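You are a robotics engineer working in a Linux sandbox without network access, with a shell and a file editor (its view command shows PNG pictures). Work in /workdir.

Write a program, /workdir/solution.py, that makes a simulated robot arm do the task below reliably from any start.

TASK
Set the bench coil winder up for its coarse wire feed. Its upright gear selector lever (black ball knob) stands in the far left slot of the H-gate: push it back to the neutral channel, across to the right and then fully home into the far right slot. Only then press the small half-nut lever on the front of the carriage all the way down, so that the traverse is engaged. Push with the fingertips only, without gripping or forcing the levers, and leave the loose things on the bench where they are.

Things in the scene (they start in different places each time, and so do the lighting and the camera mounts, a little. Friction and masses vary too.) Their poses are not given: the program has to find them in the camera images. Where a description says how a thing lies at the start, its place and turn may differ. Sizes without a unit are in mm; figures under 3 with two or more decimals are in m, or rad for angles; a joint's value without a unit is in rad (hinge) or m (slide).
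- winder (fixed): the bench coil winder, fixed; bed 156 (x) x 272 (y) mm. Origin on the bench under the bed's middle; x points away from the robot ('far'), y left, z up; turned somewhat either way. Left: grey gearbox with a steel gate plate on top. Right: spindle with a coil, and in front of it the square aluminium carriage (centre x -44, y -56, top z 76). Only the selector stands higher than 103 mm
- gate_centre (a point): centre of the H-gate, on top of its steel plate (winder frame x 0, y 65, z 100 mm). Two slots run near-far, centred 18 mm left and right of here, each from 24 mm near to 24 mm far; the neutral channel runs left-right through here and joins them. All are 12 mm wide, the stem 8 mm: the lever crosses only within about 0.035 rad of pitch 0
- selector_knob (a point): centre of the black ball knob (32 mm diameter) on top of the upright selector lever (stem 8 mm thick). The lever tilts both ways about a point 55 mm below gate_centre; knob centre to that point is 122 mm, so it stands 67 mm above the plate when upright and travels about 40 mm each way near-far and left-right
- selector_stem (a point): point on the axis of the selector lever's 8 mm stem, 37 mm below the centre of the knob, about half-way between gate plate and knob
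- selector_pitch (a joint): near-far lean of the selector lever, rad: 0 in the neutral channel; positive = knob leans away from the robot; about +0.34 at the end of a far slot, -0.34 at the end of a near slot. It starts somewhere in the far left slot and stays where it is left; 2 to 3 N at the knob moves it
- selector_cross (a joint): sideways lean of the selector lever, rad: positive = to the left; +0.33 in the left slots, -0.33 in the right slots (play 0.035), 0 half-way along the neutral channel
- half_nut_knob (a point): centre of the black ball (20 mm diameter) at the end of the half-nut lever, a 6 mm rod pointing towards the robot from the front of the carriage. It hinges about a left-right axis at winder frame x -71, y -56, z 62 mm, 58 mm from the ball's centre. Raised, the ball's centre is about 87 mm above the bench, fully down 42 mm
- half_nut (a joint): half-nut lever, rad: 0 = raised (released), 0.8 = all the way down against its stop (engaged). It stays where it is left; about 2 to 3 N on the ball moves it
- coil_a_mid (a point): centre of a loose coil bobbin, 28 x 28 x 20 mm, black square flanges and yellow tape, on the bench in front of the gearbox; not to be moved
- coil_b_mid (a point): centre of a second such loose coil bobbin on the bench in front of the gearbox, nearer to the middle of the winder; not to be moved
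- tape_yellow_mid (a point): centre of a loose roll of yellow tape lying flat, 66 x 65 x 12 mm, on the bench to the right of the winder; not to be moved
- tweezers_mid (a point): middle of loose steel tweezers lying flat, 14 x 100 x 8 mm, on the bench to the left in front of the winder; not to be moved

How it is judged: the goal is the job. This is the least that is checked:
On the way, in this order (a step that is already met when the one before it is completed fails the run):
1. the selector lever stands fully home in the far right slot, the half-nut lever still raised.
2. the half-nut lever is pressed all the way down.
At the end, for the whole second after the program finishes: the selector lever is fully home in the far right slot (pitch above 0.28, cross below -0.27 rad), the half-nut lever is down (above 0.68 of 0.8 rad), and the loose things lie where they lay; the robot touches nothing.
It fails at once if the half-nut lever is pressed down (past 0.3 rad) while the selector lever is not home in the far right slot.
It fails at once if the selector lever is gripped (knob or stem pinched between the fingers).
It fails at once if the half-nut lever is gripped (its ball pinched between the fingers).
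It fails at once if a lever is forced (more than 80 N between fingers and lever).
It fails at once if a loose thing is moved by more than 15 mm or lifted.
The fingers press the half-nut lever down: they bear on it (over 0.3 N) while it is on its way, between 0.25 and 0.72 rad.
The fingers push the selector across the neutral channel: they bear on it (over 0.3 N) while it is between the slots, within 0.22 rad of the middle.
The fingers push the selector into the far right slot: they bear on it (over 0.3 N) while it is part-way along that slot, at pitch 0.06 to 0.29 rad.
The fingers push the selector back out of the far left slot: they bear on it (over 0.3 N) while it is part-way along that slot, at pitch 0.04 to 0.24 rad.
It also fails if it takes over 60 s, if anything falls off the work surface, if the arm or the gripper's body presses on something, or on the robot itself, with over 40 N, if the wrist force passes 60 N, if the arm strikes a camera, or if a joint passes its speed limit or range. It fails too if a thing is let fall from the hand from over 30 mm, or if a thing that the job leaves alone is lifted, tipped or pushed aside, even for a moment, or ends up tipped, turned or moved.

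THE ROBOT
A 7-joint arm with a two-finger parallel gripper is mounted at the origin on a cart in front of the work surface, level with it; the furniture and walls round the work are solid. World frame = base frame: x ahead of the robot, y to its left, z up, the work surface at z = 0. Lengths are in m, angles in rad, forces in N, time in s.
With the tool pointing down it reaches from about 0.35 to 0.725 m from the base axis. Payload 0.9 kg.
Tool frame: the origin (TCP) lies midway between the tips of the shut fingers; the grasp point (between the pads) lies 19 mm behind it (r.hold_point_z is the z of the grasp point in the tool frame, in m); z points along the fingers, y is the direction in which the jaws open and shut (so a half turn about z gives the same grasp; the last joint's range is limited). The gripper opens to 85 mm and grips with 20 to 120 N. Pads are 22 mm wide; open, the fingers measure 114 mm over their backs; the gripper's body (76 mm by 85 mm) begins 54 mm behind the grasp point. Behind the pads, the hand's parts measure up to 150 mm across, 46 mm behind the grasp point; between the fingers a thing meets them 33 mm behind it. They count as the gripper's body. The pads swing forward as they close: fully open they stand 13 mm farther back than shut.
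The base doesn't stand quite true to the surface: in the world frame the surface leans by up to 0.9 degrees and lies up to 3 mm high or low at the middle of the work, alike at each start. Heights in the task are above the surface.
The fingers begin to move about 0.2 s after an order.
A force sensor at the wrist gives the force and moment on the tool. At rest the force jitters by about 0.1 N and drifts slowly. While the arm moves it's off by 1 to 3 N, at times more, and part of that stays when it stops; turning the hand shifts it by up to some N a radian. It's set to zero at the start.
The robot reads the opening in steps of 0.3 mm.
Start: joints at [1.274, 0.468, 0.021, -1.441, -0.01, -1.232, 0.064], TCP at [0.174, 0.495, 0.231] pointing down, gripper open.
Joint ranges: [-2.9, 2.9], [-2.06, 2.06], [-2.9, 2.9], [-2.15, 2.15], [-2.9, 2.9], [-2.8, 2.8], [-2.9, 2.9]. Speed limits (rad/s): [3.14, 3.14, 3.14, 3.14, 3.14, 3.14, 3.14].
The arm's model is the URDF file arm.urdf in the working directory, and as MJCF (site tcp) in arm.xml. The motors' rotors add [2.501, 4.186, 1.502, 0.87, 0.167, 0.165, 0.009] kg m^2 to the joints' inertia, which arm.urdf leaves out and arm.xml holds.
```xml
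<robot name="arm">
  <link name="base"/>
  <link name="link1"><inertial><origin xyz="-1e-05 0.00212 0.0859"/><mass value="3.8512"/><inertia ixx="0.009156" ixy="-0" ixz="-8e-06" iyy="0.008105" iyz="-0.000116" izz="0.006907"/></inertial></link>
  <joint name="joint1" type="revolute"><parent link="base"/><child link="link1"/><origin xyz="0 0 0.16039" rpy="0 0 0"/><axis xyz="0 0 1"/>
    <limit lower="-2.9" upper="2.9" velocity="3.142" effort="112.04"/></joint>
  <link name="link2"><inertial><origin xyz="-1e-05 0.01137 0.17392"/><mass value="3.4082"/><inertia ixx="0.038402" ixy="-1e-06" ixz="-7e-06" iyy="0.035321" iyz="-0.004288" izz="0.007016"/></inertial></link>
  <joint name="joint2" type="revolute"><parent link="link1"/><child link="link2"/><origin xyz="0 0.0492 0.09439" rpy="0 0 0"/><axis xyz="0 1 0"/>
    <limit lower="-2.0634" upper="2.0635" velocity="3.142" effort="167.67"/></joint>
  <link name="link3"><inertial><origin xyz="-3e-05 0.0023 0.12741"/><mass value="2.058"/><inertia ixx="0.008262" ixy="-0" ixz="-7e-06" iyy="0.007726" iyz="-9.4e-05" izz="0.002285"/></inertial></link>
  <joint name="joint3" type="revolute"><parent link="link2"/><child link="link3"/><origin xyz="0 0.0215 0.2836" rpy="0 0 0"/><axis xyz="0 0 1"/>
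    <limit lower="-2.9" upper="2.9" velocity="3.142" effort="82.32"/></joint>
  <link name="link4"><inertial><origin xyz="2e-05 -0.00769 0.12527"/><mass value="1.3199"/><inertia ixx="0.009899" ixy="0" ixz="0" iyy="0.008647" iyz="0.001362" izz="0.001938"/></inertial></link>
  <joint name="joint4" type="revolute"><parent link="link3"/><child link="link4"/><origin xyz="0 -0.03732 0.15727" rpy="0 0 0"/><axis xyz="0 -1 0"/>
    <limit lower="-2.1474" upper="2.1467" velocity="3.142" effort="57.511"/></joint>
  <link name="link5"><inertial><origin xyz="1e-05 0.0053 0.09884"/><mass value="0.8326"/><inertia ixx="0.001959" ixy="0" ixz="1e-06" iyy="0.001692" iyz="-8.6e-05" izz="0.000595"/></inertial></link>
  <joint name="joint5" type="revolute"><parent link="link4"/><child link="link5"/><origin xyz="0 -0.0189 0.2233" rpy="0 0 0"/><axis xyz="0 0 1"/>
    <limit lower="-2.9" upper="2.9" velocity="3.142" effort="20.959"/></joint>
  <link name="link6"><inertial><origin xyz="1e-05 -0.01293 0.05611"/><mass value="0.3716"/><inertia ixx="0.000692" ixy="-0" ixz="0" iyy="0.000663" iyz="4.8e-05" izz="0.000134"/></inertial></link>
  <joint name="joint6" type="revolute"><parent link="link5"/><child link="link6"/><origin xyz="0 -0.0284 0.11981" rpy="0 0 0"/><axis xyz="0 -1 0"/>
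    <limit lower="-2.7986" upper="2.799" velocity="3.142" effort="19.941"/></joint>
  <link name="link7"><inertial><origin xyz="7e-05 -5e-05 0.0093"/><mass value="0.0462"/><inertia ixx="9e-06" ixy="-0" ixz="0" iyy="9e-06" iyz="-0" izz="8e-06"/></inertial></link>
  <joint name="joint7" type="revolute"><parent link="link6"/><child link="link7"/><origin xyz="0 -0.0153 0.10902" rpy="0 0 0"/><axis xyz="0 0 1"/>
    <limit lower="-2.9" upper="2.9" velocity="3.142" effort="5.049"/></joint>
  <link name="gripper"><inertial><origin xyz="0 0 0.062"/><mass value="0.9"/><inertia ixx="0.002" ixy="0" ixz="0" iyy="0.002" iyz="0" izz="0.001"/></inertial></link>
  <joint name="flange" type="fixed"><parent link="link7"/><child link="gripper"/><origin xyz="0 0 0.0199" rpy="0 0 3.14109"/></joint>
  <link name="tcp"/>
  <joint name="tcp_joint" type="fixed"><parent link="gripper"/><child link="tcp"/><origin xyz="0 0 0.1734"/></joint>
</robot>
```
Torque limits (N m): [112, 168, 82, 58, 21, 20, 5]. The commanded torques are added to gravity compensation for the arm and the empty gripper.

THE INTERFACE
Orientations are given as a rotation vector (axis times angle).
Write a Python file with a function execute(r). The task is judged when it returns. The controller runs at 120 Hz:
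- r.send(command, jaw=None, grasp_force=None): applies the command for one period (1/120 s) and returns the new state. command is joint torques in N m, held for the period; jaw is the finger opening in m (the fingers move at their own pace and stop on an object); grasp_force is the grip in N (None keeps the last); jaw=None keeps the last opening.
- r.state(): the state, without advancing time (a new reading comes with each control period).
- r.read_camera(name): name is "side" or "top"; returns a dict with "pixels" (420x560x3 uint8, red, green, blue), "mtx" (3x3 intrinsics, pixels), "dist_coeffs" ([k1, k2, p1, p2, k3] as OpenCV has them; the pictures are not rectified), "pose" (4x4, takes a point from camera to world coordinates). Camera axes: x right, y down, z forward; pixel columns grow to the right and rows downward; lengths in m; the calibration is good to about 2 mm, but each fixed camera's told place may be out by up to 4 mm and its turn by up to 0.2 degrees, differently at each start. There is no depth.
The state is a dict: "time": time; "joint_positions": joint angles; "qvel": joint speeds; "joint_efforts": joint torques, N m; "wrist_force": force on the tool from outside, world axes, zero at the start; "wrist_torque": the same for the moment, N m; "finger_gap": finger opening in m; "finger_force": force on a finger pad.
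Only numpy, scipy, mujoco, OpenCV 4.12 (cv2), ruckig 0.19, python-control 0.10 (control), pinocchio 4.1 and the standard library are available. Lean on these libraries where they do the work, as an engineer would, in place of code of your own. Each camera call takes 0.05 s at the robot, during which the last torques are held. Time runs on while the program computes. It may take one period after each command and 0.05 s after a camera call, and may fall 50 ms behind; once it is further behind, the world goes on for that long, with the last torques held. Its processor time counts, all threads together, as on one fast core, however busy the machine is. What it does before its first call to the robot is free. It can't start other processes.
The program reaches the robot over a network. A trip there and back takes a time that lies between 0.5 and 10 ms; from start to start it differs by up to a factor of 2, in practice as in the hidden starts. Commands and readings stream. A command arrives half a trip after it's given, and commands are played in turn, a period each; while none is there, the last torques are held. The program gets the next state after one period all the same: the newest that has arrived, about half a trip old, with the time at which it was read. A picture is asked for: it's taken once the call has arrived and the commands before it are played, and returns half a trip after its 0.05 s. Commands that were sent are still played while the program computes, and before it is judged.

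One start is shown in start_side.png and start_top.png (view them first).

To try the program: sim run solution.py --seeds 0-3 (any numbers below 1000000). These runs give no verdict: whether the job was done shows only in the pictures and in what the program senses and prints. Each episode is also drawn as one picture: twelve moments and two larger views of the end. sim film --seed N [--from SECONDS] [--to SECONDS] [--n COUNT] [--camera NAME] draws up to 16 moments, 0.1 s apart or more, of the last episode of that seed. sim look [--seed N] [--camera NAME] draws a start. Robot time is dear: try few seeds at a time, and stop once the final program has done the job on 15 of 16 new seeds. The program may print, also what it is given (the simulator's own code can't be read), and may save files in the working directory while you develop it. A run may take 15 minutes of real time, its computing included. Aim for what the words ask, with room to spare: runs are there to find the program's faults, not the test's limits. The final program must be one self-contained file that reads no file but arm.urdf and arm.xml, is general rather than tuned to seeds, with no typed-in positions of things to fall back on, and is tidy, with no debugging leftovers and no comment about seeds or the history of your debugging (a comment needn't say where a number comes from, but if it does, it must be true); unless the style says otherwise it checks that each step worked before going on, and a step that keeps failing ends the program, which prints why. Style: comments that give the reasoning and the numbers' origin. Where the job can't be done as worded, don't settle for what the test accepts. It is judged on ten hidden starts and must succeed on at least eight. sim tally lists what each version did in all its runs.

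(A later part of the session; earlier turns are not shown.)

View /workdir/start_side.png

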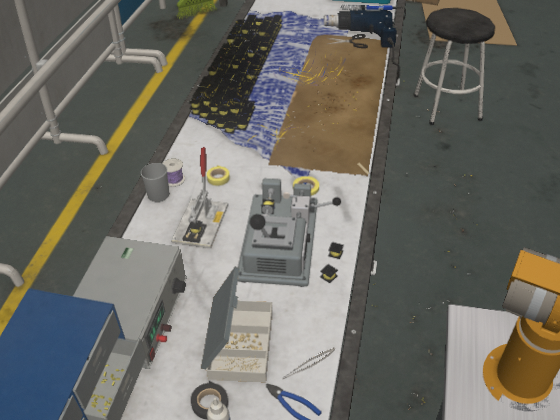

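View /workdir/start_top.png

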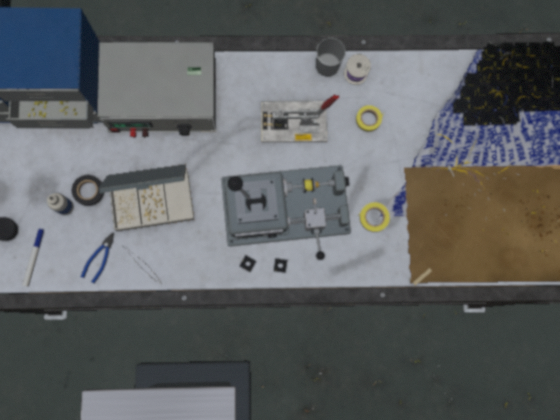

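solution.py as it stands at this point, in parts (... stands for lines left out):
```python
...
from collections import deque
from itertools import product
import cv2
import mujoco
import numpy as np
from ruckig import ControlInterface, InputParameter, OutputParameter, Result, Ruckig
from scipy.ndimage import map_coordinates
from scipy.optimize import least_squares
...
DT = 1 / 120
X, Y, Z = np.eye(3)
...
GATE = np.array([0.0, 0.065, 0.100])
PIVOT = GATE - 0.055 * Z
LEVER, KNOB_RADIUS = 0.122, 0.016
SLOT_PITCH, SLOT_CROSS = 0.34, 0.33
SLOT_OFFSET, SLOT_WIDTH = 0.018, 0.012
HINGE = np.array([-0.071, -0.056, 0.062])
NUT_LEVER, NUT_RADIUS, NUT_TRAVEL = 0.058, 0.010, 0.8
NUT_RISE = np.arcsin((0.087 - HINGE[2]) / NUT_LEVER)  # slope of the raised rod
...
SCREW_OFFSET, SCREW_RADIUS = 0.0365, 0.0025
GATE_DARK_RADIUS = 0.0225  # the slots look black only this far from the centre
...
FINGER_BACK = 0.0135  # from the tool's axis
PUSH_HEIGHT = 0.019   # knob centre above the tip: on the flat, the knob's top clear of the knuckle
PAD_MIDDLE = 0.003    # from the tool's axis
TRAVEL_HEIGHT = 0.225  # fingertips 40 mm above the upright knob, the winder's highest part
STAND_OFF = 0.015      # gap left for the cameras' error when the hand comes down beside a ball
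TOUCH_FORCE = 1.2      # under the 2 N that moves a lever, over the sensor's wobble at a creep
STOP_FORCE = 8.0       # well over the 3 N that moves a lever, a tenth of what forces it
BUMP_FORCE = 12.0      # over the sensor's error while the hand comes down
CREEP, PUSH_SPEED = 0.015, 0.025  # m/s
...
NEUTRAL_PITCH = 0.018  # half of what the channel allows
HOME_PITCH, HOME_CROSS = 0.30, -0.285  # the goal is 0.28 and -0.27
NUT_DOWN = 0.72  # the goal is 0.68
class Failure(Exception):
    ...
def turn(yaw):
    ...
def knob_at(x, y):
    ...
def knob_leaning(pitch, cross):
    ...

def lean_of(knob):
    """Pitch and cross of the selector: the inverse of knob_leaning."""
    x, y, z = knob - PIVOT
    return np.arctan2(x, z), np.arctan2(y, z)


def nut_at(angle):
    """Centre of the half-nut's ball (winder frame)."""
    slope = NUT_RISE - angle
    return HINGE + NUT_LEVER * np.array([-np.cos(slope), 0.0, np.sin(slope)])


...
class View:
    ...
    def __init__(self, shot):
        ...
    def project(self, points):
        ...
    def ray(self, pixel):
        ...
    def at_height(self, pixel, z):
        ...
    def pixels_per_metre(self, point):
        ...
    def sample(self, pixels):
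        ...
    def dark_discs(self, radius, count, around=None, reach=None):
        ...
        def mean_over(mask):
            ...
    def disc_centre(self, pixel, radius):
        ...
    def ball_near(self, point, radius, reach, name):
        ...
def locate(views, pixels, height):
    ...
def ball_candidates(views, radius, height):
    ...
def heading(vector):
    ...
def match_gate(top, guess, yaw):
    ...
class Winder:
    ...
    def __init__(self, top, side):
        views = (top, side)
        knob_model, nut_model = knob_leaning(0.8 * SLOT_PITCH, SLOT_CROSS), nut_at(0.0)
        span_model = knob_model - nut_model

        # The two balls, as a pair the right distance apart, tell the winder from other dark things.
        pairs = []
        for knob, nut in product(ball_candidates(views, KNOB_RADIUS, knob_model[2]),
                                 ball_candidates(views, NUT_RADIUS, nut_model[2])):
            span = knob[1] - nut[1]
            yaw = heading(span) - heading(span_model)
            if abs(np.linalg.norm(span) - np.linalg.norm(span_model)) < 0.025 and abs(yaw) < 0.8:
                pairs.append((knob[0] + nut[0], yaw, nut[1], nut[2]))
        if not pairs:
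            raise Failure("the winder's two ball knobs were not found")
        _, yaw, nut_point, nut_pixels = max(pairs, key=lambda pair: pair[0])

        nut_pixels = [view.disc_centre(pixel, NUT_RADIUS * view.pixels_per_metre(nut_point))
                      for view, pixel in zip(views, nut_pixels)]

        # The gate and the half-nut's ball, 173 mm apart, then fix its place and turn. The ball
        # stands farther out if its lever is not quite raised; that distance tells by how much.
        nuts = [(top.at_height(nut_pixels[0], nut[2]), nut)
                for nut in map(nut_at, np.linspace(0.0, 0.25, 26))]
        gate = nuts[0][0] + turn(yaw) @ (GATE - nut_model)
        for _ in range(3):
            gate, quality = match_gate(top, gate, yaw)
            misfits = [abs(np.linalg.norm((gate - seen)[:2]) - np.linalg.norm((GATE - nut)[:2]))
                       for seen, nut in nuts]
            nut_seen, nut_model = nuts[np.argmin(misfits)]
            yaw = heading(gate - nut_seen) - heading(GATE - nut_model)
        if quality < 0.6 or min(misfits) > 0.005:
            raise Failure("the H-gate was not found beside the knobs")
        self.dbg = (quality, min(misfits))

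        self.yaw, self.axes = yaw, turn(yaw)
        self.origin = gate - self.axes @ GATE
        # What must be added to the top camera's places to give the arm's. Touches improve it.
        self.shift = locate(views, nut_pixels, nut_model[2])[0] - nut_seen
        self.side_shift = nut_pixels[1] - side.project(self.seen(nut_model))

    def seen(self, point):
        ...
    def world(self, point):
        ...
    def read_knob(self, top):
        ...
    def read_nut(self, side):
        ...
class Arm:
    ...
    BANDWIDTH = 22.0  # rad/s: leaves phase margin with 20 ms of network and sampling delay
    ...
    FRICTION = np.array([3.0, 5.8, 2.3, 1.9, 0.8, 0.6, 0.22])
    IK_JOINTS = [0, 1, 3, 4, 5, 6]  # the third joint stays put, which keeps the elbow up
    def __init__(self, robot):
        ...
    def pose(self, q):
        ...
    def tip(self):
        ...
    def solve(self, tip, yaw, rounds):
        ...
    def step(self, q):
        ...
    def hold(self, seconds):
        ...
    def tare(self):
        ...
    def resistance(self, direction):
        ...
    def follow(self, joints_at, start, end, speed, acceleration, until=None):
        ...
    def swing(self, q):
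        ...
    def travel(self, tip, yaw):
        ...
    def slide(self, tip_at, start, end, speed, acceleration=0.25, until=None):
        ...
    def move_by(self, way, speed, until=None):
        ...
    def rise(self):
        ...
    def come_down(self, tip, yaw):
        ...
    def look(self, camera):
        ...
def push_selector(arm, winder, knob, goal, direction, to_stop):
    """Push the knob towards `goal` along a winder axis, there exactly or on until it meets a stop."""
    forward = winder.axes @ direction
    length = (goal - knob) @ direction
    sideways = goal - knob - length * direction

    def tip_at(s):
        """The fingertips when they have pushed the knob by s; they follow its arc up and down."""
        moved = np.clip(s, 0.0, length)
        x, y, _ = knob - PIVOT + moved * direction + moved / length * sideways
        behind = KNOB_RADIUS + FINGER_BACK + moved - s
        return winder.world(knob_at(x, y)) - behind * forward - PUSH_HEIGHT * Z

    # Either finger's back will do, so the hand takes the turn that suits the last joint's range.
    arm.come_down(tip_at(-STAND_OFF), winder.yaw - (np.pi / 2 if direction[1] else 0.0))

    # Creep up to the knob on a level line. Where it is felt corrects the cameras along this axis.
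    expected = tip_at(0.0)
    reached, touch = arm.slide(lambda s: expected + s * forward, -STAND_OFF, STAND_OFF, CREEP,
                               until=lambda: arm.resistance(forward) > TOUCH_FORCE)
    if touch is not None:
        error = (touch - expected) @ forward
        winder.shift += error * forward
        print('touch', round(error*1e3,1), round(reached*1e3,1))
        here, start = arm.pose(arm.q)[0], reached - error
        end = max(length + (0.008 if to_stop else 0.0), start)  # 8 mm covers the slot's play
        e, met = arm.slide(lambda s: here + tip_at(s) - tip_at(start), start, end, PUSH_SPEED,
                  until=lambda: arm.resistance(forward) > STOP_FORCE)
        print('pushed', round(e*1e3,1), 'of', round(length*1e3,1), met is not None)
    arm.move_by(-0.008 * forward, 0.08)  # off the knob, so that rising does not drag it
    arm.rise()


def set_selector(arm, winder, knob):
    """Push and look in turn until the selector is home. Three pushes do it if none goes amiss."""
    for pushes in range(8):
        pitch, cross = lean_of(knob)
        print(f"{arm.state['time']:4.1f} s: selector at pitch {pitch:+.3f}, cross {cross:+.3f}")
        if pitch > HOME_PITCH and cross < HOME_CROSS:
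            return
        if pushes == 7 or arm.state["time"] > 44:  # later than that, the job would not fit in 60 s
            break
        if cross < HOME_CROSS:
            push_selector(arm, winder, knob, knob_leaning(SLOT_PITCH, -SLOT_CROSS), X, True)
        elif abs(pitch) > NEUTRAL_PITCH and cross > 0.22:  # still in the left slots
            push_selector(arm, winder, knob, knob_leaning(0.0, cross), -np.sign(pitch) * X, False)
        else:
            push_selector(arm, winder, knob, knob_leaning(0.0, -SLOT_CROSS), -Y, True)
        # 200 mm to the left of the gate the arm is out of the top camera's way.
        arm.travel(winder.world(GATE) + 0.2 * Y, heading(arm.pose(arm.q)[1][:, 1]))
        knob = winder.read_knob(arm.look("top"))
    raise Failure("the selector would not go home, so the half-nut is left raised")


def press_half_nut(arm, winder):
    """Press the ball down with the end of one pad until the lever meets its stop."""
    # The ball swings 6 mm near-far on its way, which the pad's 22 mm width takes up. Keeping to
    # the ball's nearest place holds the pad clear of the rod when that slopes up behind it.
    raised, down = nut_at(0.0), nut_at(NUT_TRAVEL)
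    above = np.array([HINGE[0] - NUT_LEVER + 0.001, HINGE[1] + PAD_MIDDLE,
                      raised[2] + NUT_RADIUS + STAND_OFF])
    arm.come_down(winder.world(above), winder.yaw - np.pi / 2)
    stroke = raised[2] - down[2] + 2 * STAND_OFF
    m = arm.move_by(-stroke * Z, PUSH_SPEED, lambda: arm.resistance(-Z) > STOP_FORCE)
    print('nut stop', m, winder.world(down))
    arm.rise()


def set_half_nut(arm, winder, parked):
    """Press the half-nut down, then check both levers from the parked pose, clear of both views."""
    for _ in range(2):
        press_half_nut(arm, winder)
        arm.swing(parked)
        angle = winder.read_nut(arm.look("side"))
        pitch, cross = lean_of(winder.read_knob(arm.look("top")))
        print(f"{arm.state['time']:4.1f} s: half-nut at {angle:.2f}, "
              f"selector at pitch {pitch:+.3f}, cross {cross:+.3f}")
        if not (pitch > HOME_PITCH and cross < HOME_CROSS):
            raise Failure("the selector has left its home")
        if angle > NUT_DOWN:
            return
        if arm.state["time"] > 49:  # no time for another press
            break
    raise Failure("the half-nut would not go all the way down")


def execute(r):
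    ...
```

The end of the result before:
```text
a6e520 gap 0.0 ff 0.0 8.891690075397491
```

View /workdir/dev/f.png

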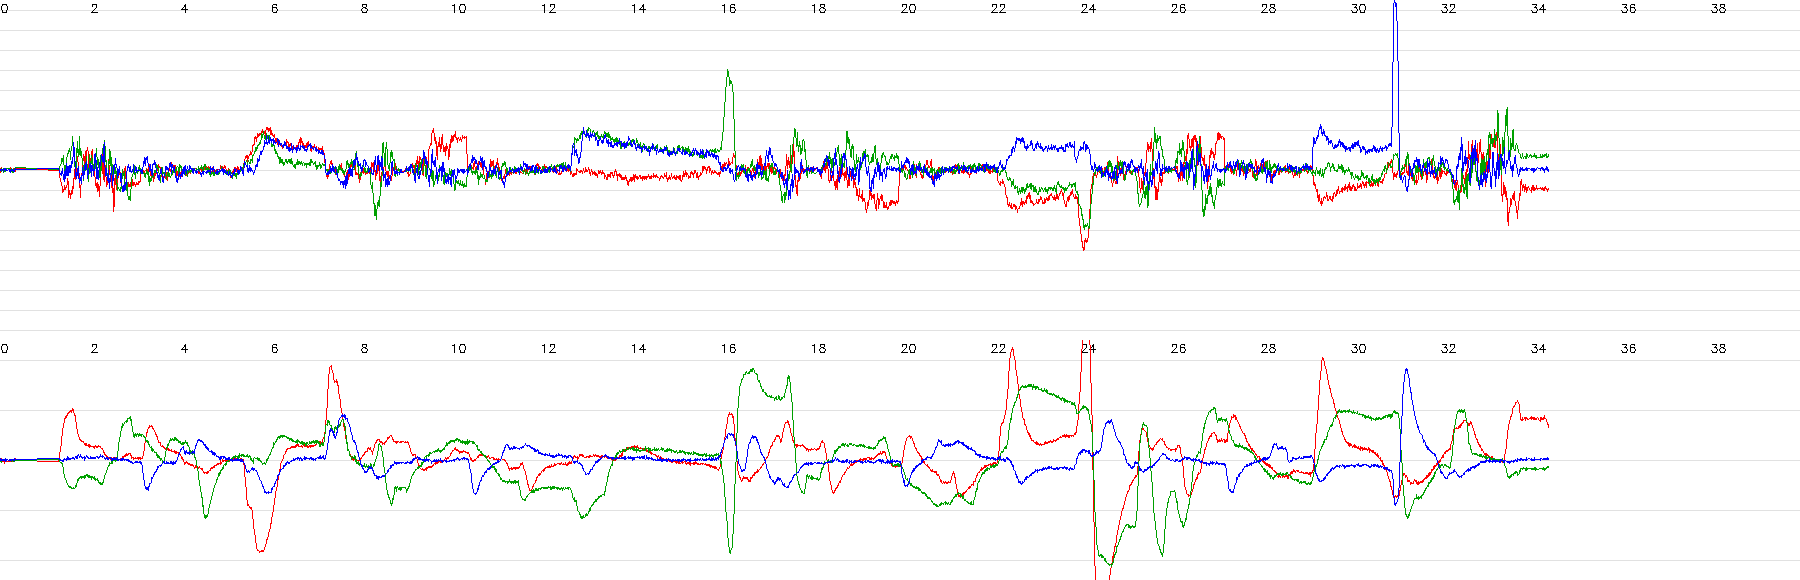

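```bash
cd /workdir; python3 - <<'E'
import numpy as np
np.set_printoptions(precision=2,suppress=True,linewidth=200)
L=np.load('dev/log_a6e520.npy')
for t in (3,5,5.6,6,6.5,7,10,13,14,15,16,20,22.5,23,23.9,28,29.5,30,30.83,33):
    l=L[np.searchsorted(L[:,0],t)]; print(t,l[7:10],l[10:])
E
sim film --seed 0 --from 5 --to 7.2 --n 4
```

```text
3 [-1.48 -0.82 -0.03] [0. 0.]
5 [ 0.19 -0.23 -0.01] [0. 0.]
5.6 [ 2.02  0.77 -0.11] [-0.    1.08]
6 [4.22 3.27 3.26] [-0.    2.12]
6.5 [2.31 0.89 2.09] [-0.   1.4]
7 [2.12 0.89 2.14] [-0.    1.22]
10 [ 3.01 -0.29 -0.71] [0. 0.]
13 [-0.14  3.58  3.47] [-0.    2.04]
14 [-0.79  2.93  2.87] [-0.    1.35]
15 [-0.79  1.78  1.63] [-0.    1.05]
16 [-0.18  2.03  0.78] [-0.  1.]
20 [ 0.02  0.12 -0.04] [0. 0.]
22.5 [-3.72 -1.47  2.06] [-0.    1.82]
23 [-3.32 -2.11  2.33] [-0.    1.62]
23.9 [-2.4  -1.38  1.15] [-0.    1.59]
28 [0.48 0.17 0.29] [0. 0.]
29.5 [-2.88  0.63  3.37] [-0.   1.6]
30 [-1.93 -0.36  1.87] [-0.    1.18]
30.83 [0.71 0.43 2.16] [-0.    1.08]
33 [-1.67 -0.13  0.06] [0. 0.]
picture: /workdir/pics/part_0_0.png
```

```bash
cd /workdir; sim run dev/logged.py --seeds 11; sim run dev/logged.py --seeds 5-6;  sim run dev/logged.py --seeds 9-10
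```

```text
seed 11: ran (35.07 s, 1.07 s of it while the program computed)
  peaks (forces smoothed over 0.04 s; joint_speed as a share of its limit): {'wrist_N': 16.31, 'joint_speed': 0.51}
  printed:
     0.3 s: selector at pitch +0.185, cross +0.353
    touch 0.8 1.6
    pushed 21.1 of 21.1 False
     8.1 s: selector at pitch +0.002, cross +0.353
    touch 0.4 0.7
    pushed 88.5 of 81.7 True
    17.4 s: selector at pitch +0.005, cross -0.354
    touch 0.3 1.2
    pushed 44.4 of 38.1 True
    25.3 s: selector at pitch +0.358, cross -0.351
    nut stop [ 0.36109179 -0.26500493  0.05025518] [ 0.36196952 -0.2681489   0.04109681]
    33.5 s: half-nut at 0.76, selector at pitch +0.359, cross -0.352
    done: the selector is home and the half-nut is down
    8bf39a
seed 11 drawn, picture: /workdir/pics/film_17_11.png
1 run
seed 5: ran (35.19 s, 0.97 s of it while the program computed)
  peaks (forces smoothed over 0.04 s; joint_speed as a share of its limit): {'wrist_N': 15.32, 'joint_speed': 0.51}
  printed:
     0.3 s: selector at pitch +0.209, cross +0.348
    touch 1.3 2.1
    pushed 23.8 of 23.8 False
     8.3 s: selector at pitch -0.007, cross +0.337
    touch 1.3 1.6
    pushed 86.4 of 79.8 True
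    17.4 s: selector at pitch -0.004, cross -0.360
    touch 1.2 1.8
    pushed 45.6 of 39.2 True
    25.4 s: selector at pitch +0.354, cross -0.354
    nut stop [ 0.41879102 -0.31558193  0.05128814] [ 0.4198213  -0.31836945  0.04115323]
    33.6 s: half-nut at 0.77, selector at pitch +0.354, cross -0.354
    done: the selector is home and the half-nut is down
    e251fb
seed 6: ran (35.63 s, 1.0 s of it while the program computed)
  peaks (forces smoothed over 0.04 s; joint_speed as a share of its limit): {'wrist_N': 15.84, 'joint_speed': 0.51}
  printed:
     0.3 s: selector at pitch +0.324, cross +0.344
    touch -0.4 0.2
    pushed 36.8 of 36.8 False
     8.8 s: selector at pitch +0.002, cross +0.348
    touch 1.1 1.3
    pushed 86.0 of 81.1 True
    18.0 s: selector at pitch +0.000, cross -0.356
    touch 0.1 0.8
    pushed 44.0 of 38.7 True
    25.9 s: selector at pitch +0.355, cross -0.356
    nut stop [ 0.40976124 -0.34402742  0.05152946] [ 0.4113598  -0.34650424  0.04134098]
    34.1 s: half-nut at 0.79, selector at pitch +0.355, cross -0.356
    done: the selector is home and the half-nut is down
    60fca8
seed 5 drawn, picture: /workdir/pics/film_19_5.png
seed 6 drawn, picture: /workdir/pics/film_19_6.png
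2 run
seed 9: ran (35.73 s, 0.95 s of it while the program computed)
  peaks (forces smoothed over 0.04 s; joint_speed as a share of its limit): {'wrist_N': 15.31, 'joint_speed': 0.51}
  printed:
     0.3 s: selector at pitch +0.304, cross +0.322
    touch 3.7 4.4
    pushed 34.8 of 34.8 False
     9.0 s: selector at pitch +0.001, cross +0.323
    touch 1.7 1.9
    pushed 83.8 of 78.3 True
    18.1 s: selector at pitch -0.001, cross -0.357
    touch 0.2 0.7
    pushed 44.4 of 38.9 True
    26.0 s: selector at pitch +0.357, cross -0.357
    nut stop [ 0.42786087 -0.35222671  0.05177002] [ 0.430327   -0.35363513  0.04062259]
    34.2 s: half-nut at 0.80, selector at pitch +0.356, cross -0.357
    done: the selector is home and the half-nut is down
    fa7e54
seed 10: ran (35.46 s, 0.91 s of it while the program computed)
  peaks (forces smoothed over 0.04 s; joint_speed as a share of its limit): {'wrist_N': 14.86, 'joint_speed': 0.51}
  printed:
     0.3 s: selector at pitch +0.312, cross +0.320
    touch -0.1 1.1
    pushed 35.7 of 35.7 False
     8.6 s: selector at pitch +0.001, cross +0.322
    touch 3.5 3.8
    pushed 84.8 of 78.1 True
    17.9 s: selector at pitch +0.004, cross -0.359
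    touch 0.2 0.9
    pushed 44.2 of 38.2 True
    25.8 s: selector at pitch +0.355, cross -0.353
    nut stop [ 0.41397576 -0.30709985  0.05118952] [ 0.41459391 -0.31027671  0.04005262]
    33.9 s: half-nut at 0.76, selector at pitch +0.355, cross -0.352
    done: the selector is home and the half-nut is down
    531ed1
seed 9 drawn, picture: /workdir/pics/film_21_9.png
seed 10 drawn, picture: /workdir/pics/film_21_10.png
2 run
```

```bash
cd /workdir; python3 - <<'E'
import re
s=open('solution.py').read()
s=re.sub(r"^ *(print\('(touch|pushed|nut stop)'|self\.dbg).*\n","",s,flags=re.M)
s=s.replace("e, met = arm.slide","arm.slide").replace("m = arm.move_by","arm.move_by")
s=s.replace('''        end = max(length + (0.008 if to_stop else 0.0), start)  # 8 mm covers the slot's play
''','''        # A stop lies within 8 mm of the goal: 4 mm of play, and the hand gives a little.
        end = max(length + (0.008 if to_stop else 0.0), start)
''')
s=s.replace("    for pushes in range(8):\n","    while True:\n")
s=s.replace('''        if pushes == 7 or arm.state["time"] > 44:  # later than that, the job would not fit in 60 s
            break
''','''        if arm.state["time"] > 41:  # a push and the half-nut take up to 18 s of the 60 allowed
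            raise Failure("the selector would not go home, so the half-nut is left raised")
''')
s=s.replace('''arm.look("top"))
    raise Failure("the selector would not go home, so the half-nut is left raised")
''','''arm.look("top"))
''')
s=s.replace('''        _, yaw, nut_point, nut_pixels = max(pairs, key=lambda pair: pair[0])

''','''        _, yaw, nut_point, nut_pixels = max(pairs, key=lambda pair: pair[0])
''')
s=s.replace('''def nut_at(angle):''','''def is_home(pitch, cross):
    return pitch > HOME_PITCH and cross < HOME_CROSS


def nut_at(angle):''')
s=s.replace("        if pitch > HOME_PITCH and cross < HOME_CROSS:\n","        if is_home(pitch, cross):\n").replace("if not (pitch > HOME_PITCH and cross < HOME_CROSS):","if not is_home(pitch, cross):")
s=s.replace("# The three are","# The three are")
open('solution.py','w').write(s)
open('dev/fault.py','w').write(s+'''
_i=Winder.__init__
def i(self,t,s): _i(self,t,s); self.shift+=[-.008,.008,.004]
Winder.__init__=i
_p=push_selector; N=[0]
def push_selector(arm,w,knob,goal,d,stop):
    N[0]+=1
    _p(arm,w,knob,goal+(.009*d if N[0]==1 else 0),d,stop)
''')
open('dev/fault2.py','w').write(s+'''
_i=Winder.__init__
def i(self,t,s): _i(self,t,s); self.shift+=[.007,-.008,-.005]
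Winder.__init__=i
_p=push_selector; N=[0]
def push_selector(arm,w,knob,goal,d,stop):
    N[0]+=1
    _p(arm,w,knob,goal-(.007*d if N[0]==1 else 0),d,stop)
''')
E
sim run dev/fault.py --seeds 2; sim run dev/fault2.py --seeds 4; sed -n '/^class Winder/,/def seen/p;/job$/,$p' solution.py
```

```text
seed 2: ran (41.33 s, 0.97 s of it while the program computed)
  peaks (forces smoothed over 0.04 s; joint_speed as a share of its limit): {'wrist_N': 14.97, 'joint_speed': 0.51}
  printed:
     0.3 s: selector at pitch +0.248, cross +0.327
     8.6 s: selector at pitch -0.077, cross +0.326
    14.0 s: selector at pitch -0.009, cross +0.326
    23.7 s: selector at pitch -0.009, cross -0.361
    31.5 s: selector at pitch +0.357, cross -0.357
    39.8 s: half-nut at 0.79, selector at pitch +0.357, cross -0.357
    done: the selector is home and the half-nut is down
seed 2 drawn, picture: /workdir/pics/film_22_2.png
1 run
seed 4: ran (40.63 s, 0.86 s of it while the program computed)
  peaks (forces smoothed over 0.04 s; joint_speed as a share of its limit): {'wrist_N': 14.53, 'joint_speed': 0.51}
  printed:
     0.3 s: selector at pitch +0.329, cross +0.339
     8.9 s: selector at pitch +0.066, cross +0.340
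    14.3 s: selector at pitch +0.009, cross +0.342
    23.1 s: selector at pitch +0.013, cross -0.357
    31.0 s: selector at pitch +0.357, cross -0.355
    39.1 s: half-nut at 0.76, selector at pitch +0.356, cross -0.355
    done: the selector is home and the half-nut is down
seed 4 drawn, picture: /workdir/pics/film_23_4.png
1 run
class Winder:
    """Where the winder stands, as the top camera sees it and as the arm finds it."""

    def __init__(self, top, side):
        views = (top, side)
        knob_model, nut_model = knob_leaning(0.8 * SLOT_PITCH, SLOT_CROSS), nut_at(0.0)
        span_model = knob_model - nut_model

        # The two balls, as a pair the right distance apart, tell the winder from other dark things.
        pairs = []
        for knob, nut in product(ball_candidates(views, KNOB_RADIUS, knob_model[2]),
                                 ball_candidates(views, NUT_RADIUS, nut_model[2])):
            span = knob[1] - nut[1]
            yaw = heading(span) - heading(span_model)
            if abs(np.linalg.norm(span) - np.linalg.norm(span_model)) < 0.025 and abs(yaw) < 0.8:
                pairs.append((knob[0] + nut[0], yaw, nut[1], nut[2]))
        if not pairs:
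            raise Failure("the winder's two ball knobs were not found")
        _, yaw, nut_point, nut_pixels = max(pairs, key=lambda pair: pair[0])
        nut_pixels = [view.disc_centre(pixel, NUT_RADIUS * view.pixels_per_metre(nut_point))
                      for view, pixel in zip(views, nut_pixels)]

        # The gate and the half-nut's ball, 173 mm apart, then fix its place and turn. The ball
        # stands farther out if its lever is not quite raised; that distance tells by how much.
        nuts = [(top.at_height(nut_pixels[0], nut[2]), nut)
                for nut in map(nut_at, np.linspace(0.0, 0.25, 26))]
        gate = nuts[0][0] + turn(yaw) @ (GATE - nut_model)
        for _ in range(3):
            gate, quality = match_gate(top, gate, yaw)
            misfits = [abs(np.linalg.norm((gate - seen)[:2]) - np.linalg.norm((GATE - nut)[:2]))
                       for seen, nut in nuts]
            nut_seen, nut_model = nuts[np.argmin(misfits)]
            yaw = heading(gate - nut_seen) - heading(GATE - nut_model)
        if quality < 0.6 or min(misfits) > 0.005:
            raise Failure("the H-gate was not found beside the knobs")

        self.yaw, self.axes = yaw, turn(yaw)
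        self.origin = gate - self.axes @ GATE
        # What must be added to the top camera's places to give the arm's. Touches improve it.
        self.shift = locate(views, nut_pixels, nut_model[2])[0] - nut_seen
        self.side_shift = nut_pixels[1] - side.project(self.seen(nut_model))

    def seen(self, point):
# ----------------------------------------------------------------------------------------- job

def push_selector(arm, winder, knob, goal, direction, to_stop):
    """Push the knob towards `goal` along a winder axis, there exactly or on until it meets a stop."""
    forward = winder.axes @ direction
    length = (goal - knob) @ direction
    sideways = goal - knob - length * direction

    def tip_at(s):
        """The fingertips when they have pushed the knob by s; they follow its arc up and down."""
        moved = np.clip(s, 0.0, length)
        x, y, _ = knob - PIVOT + moved * direction + moved / length * sideways
        behind = KNOB_RADIUS + FINGER_BACK + moved - s
        return winder.world(knob_at(x, y)) - behind * forward - PUSH_HEIGHT * Z

    # Either finger's back will do, so the hand takes the turn that suits the last joint's range.
    arm.come_down(tip_at(-STAND_OFF), winder.yaw - (np.pi / 2 if direction[1] else 0.0))

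    # Creep up to the knob on a level line. Where it is felt corrects the cameras along this axis.
    expected = tip_at(0.0)
    reached, touch = arm.slide(lambda s: expected + s * forward, -STAND_OFF, STAND_OFF, CREEP,
                               until=lambda: arm.resistance(forward) > TOUCH_FORCE)
    if touch is not None:
        error = (touch - expected) @ forward
        winder.shift += error * forward
        here, start = arm.pose(arm.q)[0], reached - error
        # A stop lies within 8 mm of the goal: 4 mm of play, and the hand gives a little.
        end = max(length + (0.008 if to_stop else 0.0), start)
        arm.slide(lambda s: here + tip_at(s) - tip_at(start), start, end, PUSH_SPEED,
                  until=lambda: arm.resistance(forward) > STOP_FORCE)
    arm.move_by(-0.008 * forward, 0.08)  # off the knob, so that rising does not drag it
    arm.rise()


def set_selector(arm, winder, knob):
    """Push and look in turn until the selector is home. Three pushes do it if none goes amiss."""
    while True:
        pitch, cross = lean_of(knob)
        print(f"{arm.state['time']:4.1f} s: selector at pitch {pitch:+.3f}, cross {cross:+.3f}")
        if is_home(pitch, cross):
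            return
        if arm.state["time"] > 41:  # a push and the half-nut take up to 18 s of the 60 allowed
            raise Failure("the selector would not go home, so the half-nut is left raised")
        if cross < HOME_CROSS:
            push_selector(arm, winder, knob, knob_leaning(SLOT_PITCH, -SLOT_CROSS), X, True)
        elif abs(pitch) > NEUTRAL_PITCH and cross > 0.22:  # still in the left slots
            push_selector(arm, winder, knob, knob_leaning(0.0, cross), -np.sign(pitch) * X, False)
        else:
            push_selector(arm, winder, knob, knob_leaning(0.0, -SLOT_CROSS), -Y, True)
        # 200 mm to the left of the gate the arm is out of the top camera's way.
        arm.travel(winder.world(GATE) + 0.2 * Y, heading(arm.pose(arm.q)[1][:, 1]))
        knob = winder.read_knob(arm.look("top"))


def press_half_nut(arm, winder):
    """Press the ball down with the end of one pad until the lever meets its stop."""
    # The ball swings 6 mm near-far on its way, which the pad's 22 mm width takes up. Keeping to
    # the ball's nearest place holds the pad clear of the rod when that slopes up behind it.
    raised, down = nut_at(0.0), nut_at(NUT_TRAVEL)
    above = np.array([HINGE[0] - NUT_LEVER + 0.001, HINGE[1] + PAD_MIDDLE,
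                      raised[2] + NUT_RADIUS + STAND_OFF])
    arm.come_down(winder.world(above), winder.yaw - np.pi / 2)
    stroke = raised[2] - down[2] + 2 * STAND_OFF
    arm.move_by(-stroke * Z, PUSH_SPEED, lambda: arm.resistance(-Z) > STOP_FORCE)
    arm.rise()


def set_half_nut(arm, winder, parked):
    """Press the half-nut down, then check both levers from the parked pose, clear of both views."""
    for _ in range(2):
        press_half_nut(arm, winder)
        arm.swing(parked)
        angle = winder.read_nut(arm.look("side"))
        pitch, cross = lean_of(winder.read_knob(arm.look("top")))
        print(f"{arm.state['time']:4.1f} s: half-nut at {angle:.2f}, "
              f"selector at pitch {pitch:+.3f}, cross {cross:+.3f}")
        if not is_home(pitch, cross):
            raise Failure("the selector has left its home")
        if angle > NUT_DOWN:
            return
        if arm.state["time"] > 49:  # no time for another press
            break
    raise Failure("the half-nut would not go all the way down")


def execute(r):
    arm = Arm(r)
    parked = arm.q.copy()
    try:
        top, side = arm.look("top"), arm.look("side")
        winder = Winder(top, side)
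        set_selector(arm, winder, winder.read_knob(top))
        set_half_nut(arm, winder, parked)
        print("done: the selector is home and the half-nut is down")
    except Failure as failure:
        print(f"stopped: {failure}")
        arm.rise()
    arm.hold(0.2)
```

```bash
cd /workdir; sim run solution.py --seeds 100-115 | grep -v drawn; sim tally; ls pics
```

```text
seed 100: ran (35.33 s, 0.97 s of it while the program computed)
  peaks (forces smoothed over 0.04 s; joint_speed as a share of its limit): {'wrist_N': 15.64, 'joint_speed': 0.51}
  printed:
     0.3 s: selector at pitch +0.337, cross +0.352
     8.8 s: selector at pitch +0.003, cross +0.354
    17.8 s: selector at pitch +0.005, cross -0.357
    25.6 s: selector at pitch +0.354, cross -0.352
    33.8 s: half-nut at 0.78, selector at pitch +0.354, cross -0.353
    done: the selector is home and the half-nut is down
seed 101: ran (35.06 s, 0.93 s of it while the program computed)
  peaks (forces smoothed over 0.04 s; joint_speed as a share of its limit): {'wrist_N': 14.37, 'joint_speed': 0.51}
  printed:
     0.3 s: selector at pitch +0.223, cross +0.330
     8.3 s: selector at pitch -0.002, cross +0.331
    17.3 s: selector at pitch -0.002, cross -0.357
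    25.3 s: selector at pitch +0.357, cross -0.357
    33.5 s: half-nut at 0.79, selector at pitch +0.357, cross -0.357
    done: the selector is home and the half-nut is down
seed 102: ran (35.01 s, 0.9 s of it while the program computed)
  peaks (forces smoothed over 0.04 s; joint_speed as a share of its limit): {'wrist_N': 15.41, 'joint_speed': 0.51}
  printed:
     0.3 s: selector at pitch +0.174, cross +0.351
     8.1 s: selector at pitch +0.001, cross +0.351
    17.3 s: selector at pitch +0.002, cross -0.364
    25.2 s: selector at pitch +0.355, cross -0.355
    33.5 s: half-nut at 0.78, selector at pitch +0.356, cross -0.355
    done: the selector is home and the half-nut is down
seed 103: ran (35.08 s, 0.95 s of it while the program computed)
  peaks (forces smoothed over 0.04 s; joint_speed as a share of its limit): {'wrist_N': 15.36, 'joint_speed': 0.51}
  printed:
     0.3 s: selector at pitch +0.151, cross +0.318
     8.0 s: selector at pitch +0.004, cross +0.317
    17.4 s: selector at pitch +0.005, cross -0.358
    25.3 s: selector at pitch +0.358, cross -0.357
    33.5 s: half-nut at 0.77, selector at pitch +0.359, cross -0.358
    done: the selector is home and the half-nut is down
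seed 104: ran (34.67 s, 0.97 s of it while the program computed)
  peaks (forces smoothed over 0.04 s; joint_speed as a share of its limit): {'wrist_N': 16.88, 'joint_speed': 0.51}
  printed:
     0.3 s: selector at pitch +0.206, cross +0.341
     7.9 s: selector at pitch -0.007, cross +0.336
    16.9 s: selector at pitch -0.005, cross -0.353
    24.9 s: selector at pitch +0.356, cross -0.352
    33.1 s: half-nut at 0.76, selector at pitch +0.356, cross -0.352
    done: the selector is home and the half-nut is down
seed 105: ran (35.48 s, 1.0 s of it while the program computed)
  peaks (forces smoothed over 0.04 s; joint_speed as a share of its limit): {'wrist_N': 15.25, 'joint_speed': 0.51}
  printed:
     0.3 s: selector at pitch +0.266, cross +0.337
     8.4 s: selector at pitch +0.000, cross +0.340
    17.8 s: selector at pitch +0.002, cross -0.362
    25.7 s: selector at pitch +0.355, cross -0.358
    33.9 s: half-nut at 0.78, selector at pitch +0.355, cross -0.358
    done: the selector is home and the half-nut is down
seed 106: ran (35.32 s, 0.97 s of it while the program computed)
  peaks (forces smoothed over 0.04 s; joint_speed as a share of its limit): {'wrist_N': 14.67, 'joint_speed': 0.51}
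  printed:
     0.3 s: selector at pitch +0.306, cross +0.345
     8.8 s: selector at pitch +0.001, cross +0.347
    17.7 s: selector at pitch +0.002, cross -0.355
    25.6 s: selector at pitch +0.360, cross -0.355
    33.8 s: half-nut at 0.78, selector at pitch +0.360, cross -0.356
    done: the selector is home and the half-nut is down
seed 107: ran (35.36 s, 1.0 s of it while the program computed)
  peaks (forces smoothed over 0.04 s; joint_speed as a share of its limit): {'wrist_N': 15.73, 'joint_speed': 0.51}
  printed:
     0.3 s: selector at pitch +0.327, cross +0.324
     8.8 s: selector at pitch +0.003, cross +0.325
    17.8 s: selector at pitch +0.005, cross -0.355
    25.6 s: selector at pitch +0.356, cross -0.353
    33.8 s: half-nut at 0.78, selector at pitch +0.356, cross -0.353
    done: the selector is home and the half-nut is down
seed 108: ran (35.22 s, 0.91 s of it while the program computed)
  peaks (forces smoothed over 0.04 s; joint_speed as a share of its limit): {'wrist_N': 15.0, 'joint_speed': 0.51}
  printed:
     0.3 s: selector at pitch +0.259, cross +0.341
     8.6 s: selector at pitch -0.001, cross +0.340
    17.6 s: selector at pitch +0.000, cross -0.358
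    25.6 s: selector at pitch +0.357, cross -0.352
    33.7 s: half-nut at 0.79, selector at pitch +0.358, cross -0.352
    done: the selector is home and the half-nut is down
seed 109: ran (34.53 s, 0.92 s of it while the program computed)
  peaks (forces smoothed over 0.04 s; joint_speed as a share of its limit): {'wrist_N': 17.95, 'joint_speed': 0.51}
  printed:
     0.3 s: selector at pitch +0.168, cross +0.340
     8.0 s: selector at pitch +0.001, cross +0.342
    16.9 s: selector at pitch +0.001, cross -0.356
    24.9 s: selector at pitch +0.359, cross -0.353
    33.0 s: half-nut at 0.78, selector at pitch +0.358, cross -0.352
    done: the selector is home and the half-nut is down
seed 110: ran (35.0 s, 0.82 s of it while the program computed)
  peaks (forces smoothed over 0.04 s; joint_speed as a share of its limit): {'wrist_N': 15.35, 'joint_speed': 0.51}
  printed:
     0.3 s: selector at pitch +0.315, cross +0.347
     8.4 s: selector at pitch +0.001, cross +0.347
    17.3 s: selector at pitch +0.002, cross -0.357
    25.2 s: selector at pitch +0.356, cross -0.352
    33.5 s: half-nut at 0.78, selector at pitch +0.358, cross -0.352
    done: the selector is home and the half-nut is down
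seed 111: ran (35.39 s, 0.98 s of it while the program computed)
  peaks (forces smoothed over 0.04 s; joint_speed as a share of its limit): {'wrist_N': 15.13, 'joint_speed': 0.51}
  printed:
     0.3 s: selector at pitch +0.277, cross +0.350
     8.8 s: selector at pitch -0.005, cross +0.346
    17.6 s: selector at pitch -0.006, cross -0.359
    25.6 s: selector at pitch +0.359, cross -0.357
    33.8 s: half-nut at 0.79, selector at pitch +0.359, cross -0.356
    done: the selector is home and the half-nut is down
seed 112: ran (35.38 s, 0.97 s of it while the program computed)
  peaks (forces smoothed over 0.04 s; joint_speed as a share of its limit): {'wrist_N': 16.2, 'joint_speed': 0.51}
  printed:
     0.3 s: selector at pitch +0.214, cross +0.342
     8.3 s: selector at pitch -0.010, cross +0.338
    17.6 s: selector at pitch -0.009, cross -0.357
    25.6 s: selector at pitch +0.359, cross -0.357
    33.8 s: half-nut at 0.78, selector at pitch +0.359, cross -0.356
    done: the selector is home and the half-nut is down
seed 113: ran (35.33 s, 1.03 s of it while the program computed)
  peaks (forces smoothed over 0.04 s; joint_speed as a share of its limit): {'wrist_N': 15.37, 'joint_speed': 0.51}
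  printed:
     0.3 s: selector at pitch +0.208, cross +0.323
     8.5 s: selector at pitch +0.001, cross +0.323
    17.6 s: selector at pitch +0.001, cross -0.358
    25.5 s: selector at pitch +0.358, cross -0.357
    33.8 s: half-nut at 0.79, selector at pitch +0.358, cross -0.357
    done: the selector is home and the half-nut is down
seed 114: ran (34.2 s, 0.97 s of it while the program computed)
  peaks (forces smoothed over 0.04 s; joint_speed as a share of its limit): {'wrist_N': 15.71, 'joint_speed': 0.51}
  printed:
     0.3 s: selector at pitch +0.163, cross +0.323
     7.9 s: selector at pitch +0.002, cross +0.323
    16.5 s: selector at pitch +0.003, cross -0.358
    24.4 s: selector at pitch +0.359, cross -0.354
    32.6 s: half-nut at 0.79, selector at pitch +0.358, cross -0.354
    done: the selector is home and the half-nut is down
seed 115: ran (35.01 s, 0.91 s of it while the program computed)
  peaks (forces smoothed over 0.04 s; joint_speed as a share of its limit): {'wrist_N': 14.21, 'joint_speed': 0.51}
  printed:
     0.3 s: selector at pitch +0.231, cross +0.320
     8.4 s: selector at pitch -0.000, cross +0.321
    17.3 s: selector at pitch -0.002, cross -0.355
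    25.3 s: selector at pitch +0.358, cross -0.358
    33.5 s: half-nut at 0.79, selector at pitch +0.357, cross -0.359
    done: the selector is home and the half-nut is down
16 run
version 1, dev/grab.py: 2 runs, on seeds 0-1; peak wrist force 0 N, highest fall 0 mm, largest shift of a thing to be left alone 0 mm
version 2, dev/grab.py: 12 runs, on seeds 0-11; peak wrist force 0 N, highest fall 0 mm, largest shift of a thing to be left alone 0 mm
version 3, dev/t1.py: 1 runs, on seeds 0; peak wrist force 1 N, highest fall 0 mm, largest shift of a thing to be left alone 0 mm
version 4, dev/logged.py: 6 runs, on seeds 0,5-6,9-11; peak wrist force 16 N, highest fall 0 mm, largest shift of a thing to be left alone 0 mm
version 5, dev/fault.py: 1 runs, on seeds 2; peak wrist force 15 N, highest fall 0 mm, largest shift of a thing to be left alone 0 mm
version 6, dev/fault2.py: 1 runs, on seeds 4; peak wrist force 14 N, highest fall 0 mm, largest shift of a thing to be left alone 0 mm
version 7, solution.py as it stands: 16 runs, on seeds 100-115; peak wrist force 18 N, highest fall 0 mm, largest shift of a thing to be left alone 0 mm
film_15_0.png
film_16_0.png
film_17_11.png
film_19_5.png
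film_19_6.png
film_21_10.png
film_21_9.png
film_22_2.png
film_23_4.png
film_39_100.png
film_39_101.png
film_39_102.png
film_39_103.png
film_39_104.png
film_39_105.png
film_39_106.png
film_39_107.png
film_39_108.png
film_39_109.png
film_39_110.png
film_39_111.png
film_39_112.png
film_39_113.png
film_39_114.png
film_39_115.png
look_1.png
part_0_0.png
```

```bash
cd /workdir; python3 - <<'E'
import cv2,numpy as np
t=[]
for s in range(100,116):
    im=cv2.imread(f'pics/film_39_{s}.png'); t.append(np.hstack([im[815:995,210:450],im[840:1020,790:1000]]))
cv2.imwrite('dev/f.png',np.vstack([np.hstack(t[i:i+4]) for i in range(0,16,4)]))
E
grep -n "dbg\|seed\|print" solution.py
```

View /workdir/dev/f.png

```text
483:        print(f"{arm.state['time']:4.1f} s: selector at pitch {pitch:+.3f}, cross {cross:+.3f}")
519:        print(f"{arm.state['time']:4.1f} s: half-nut at {angle:.2f}, "
538:        print("done: the selector is home and the half-nut is down")
540:        print(f"stopped: {failure}")
```

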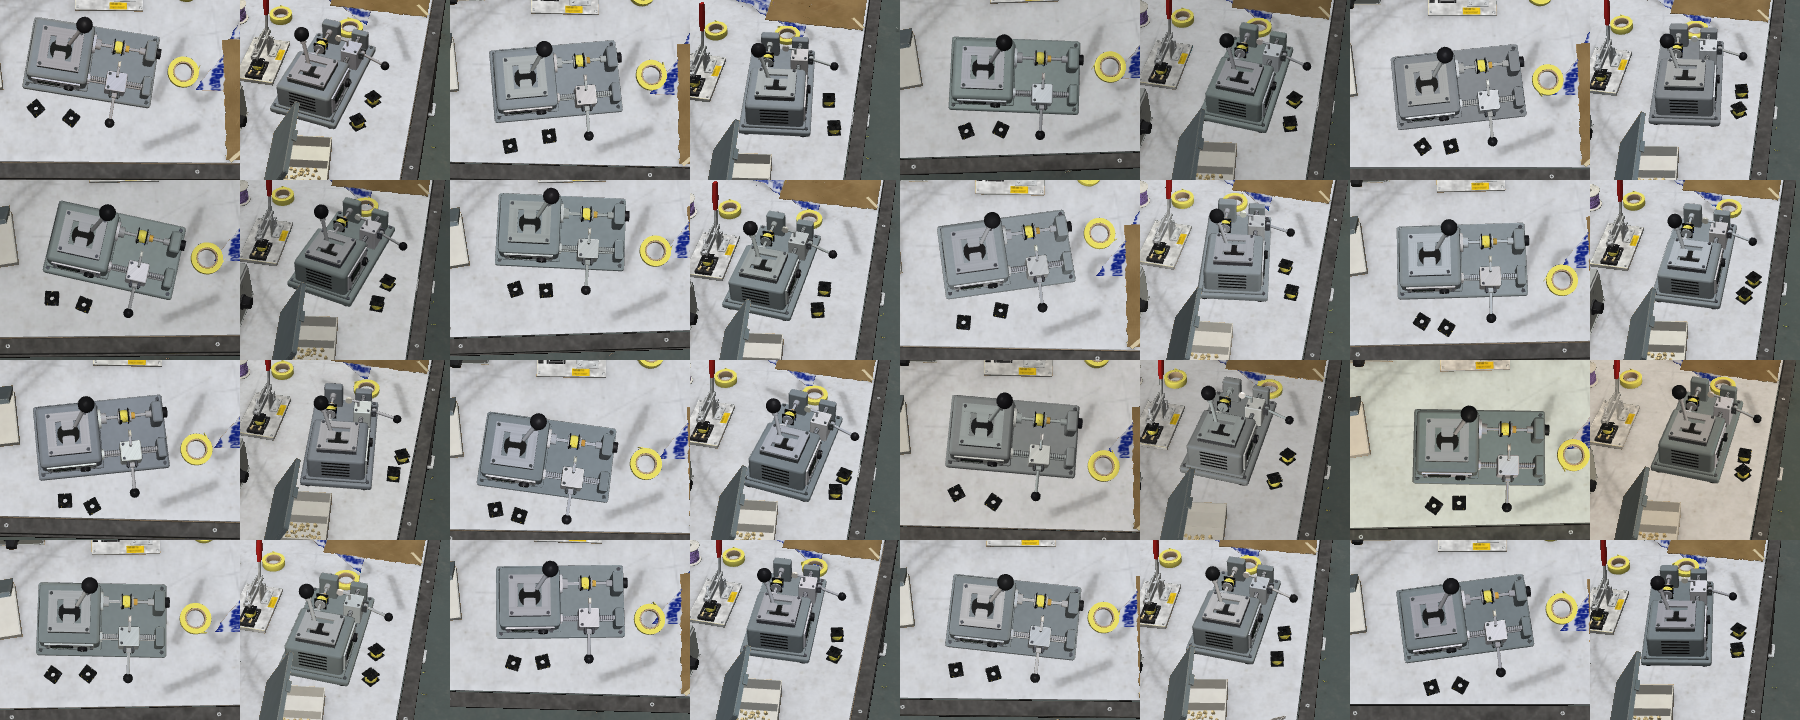

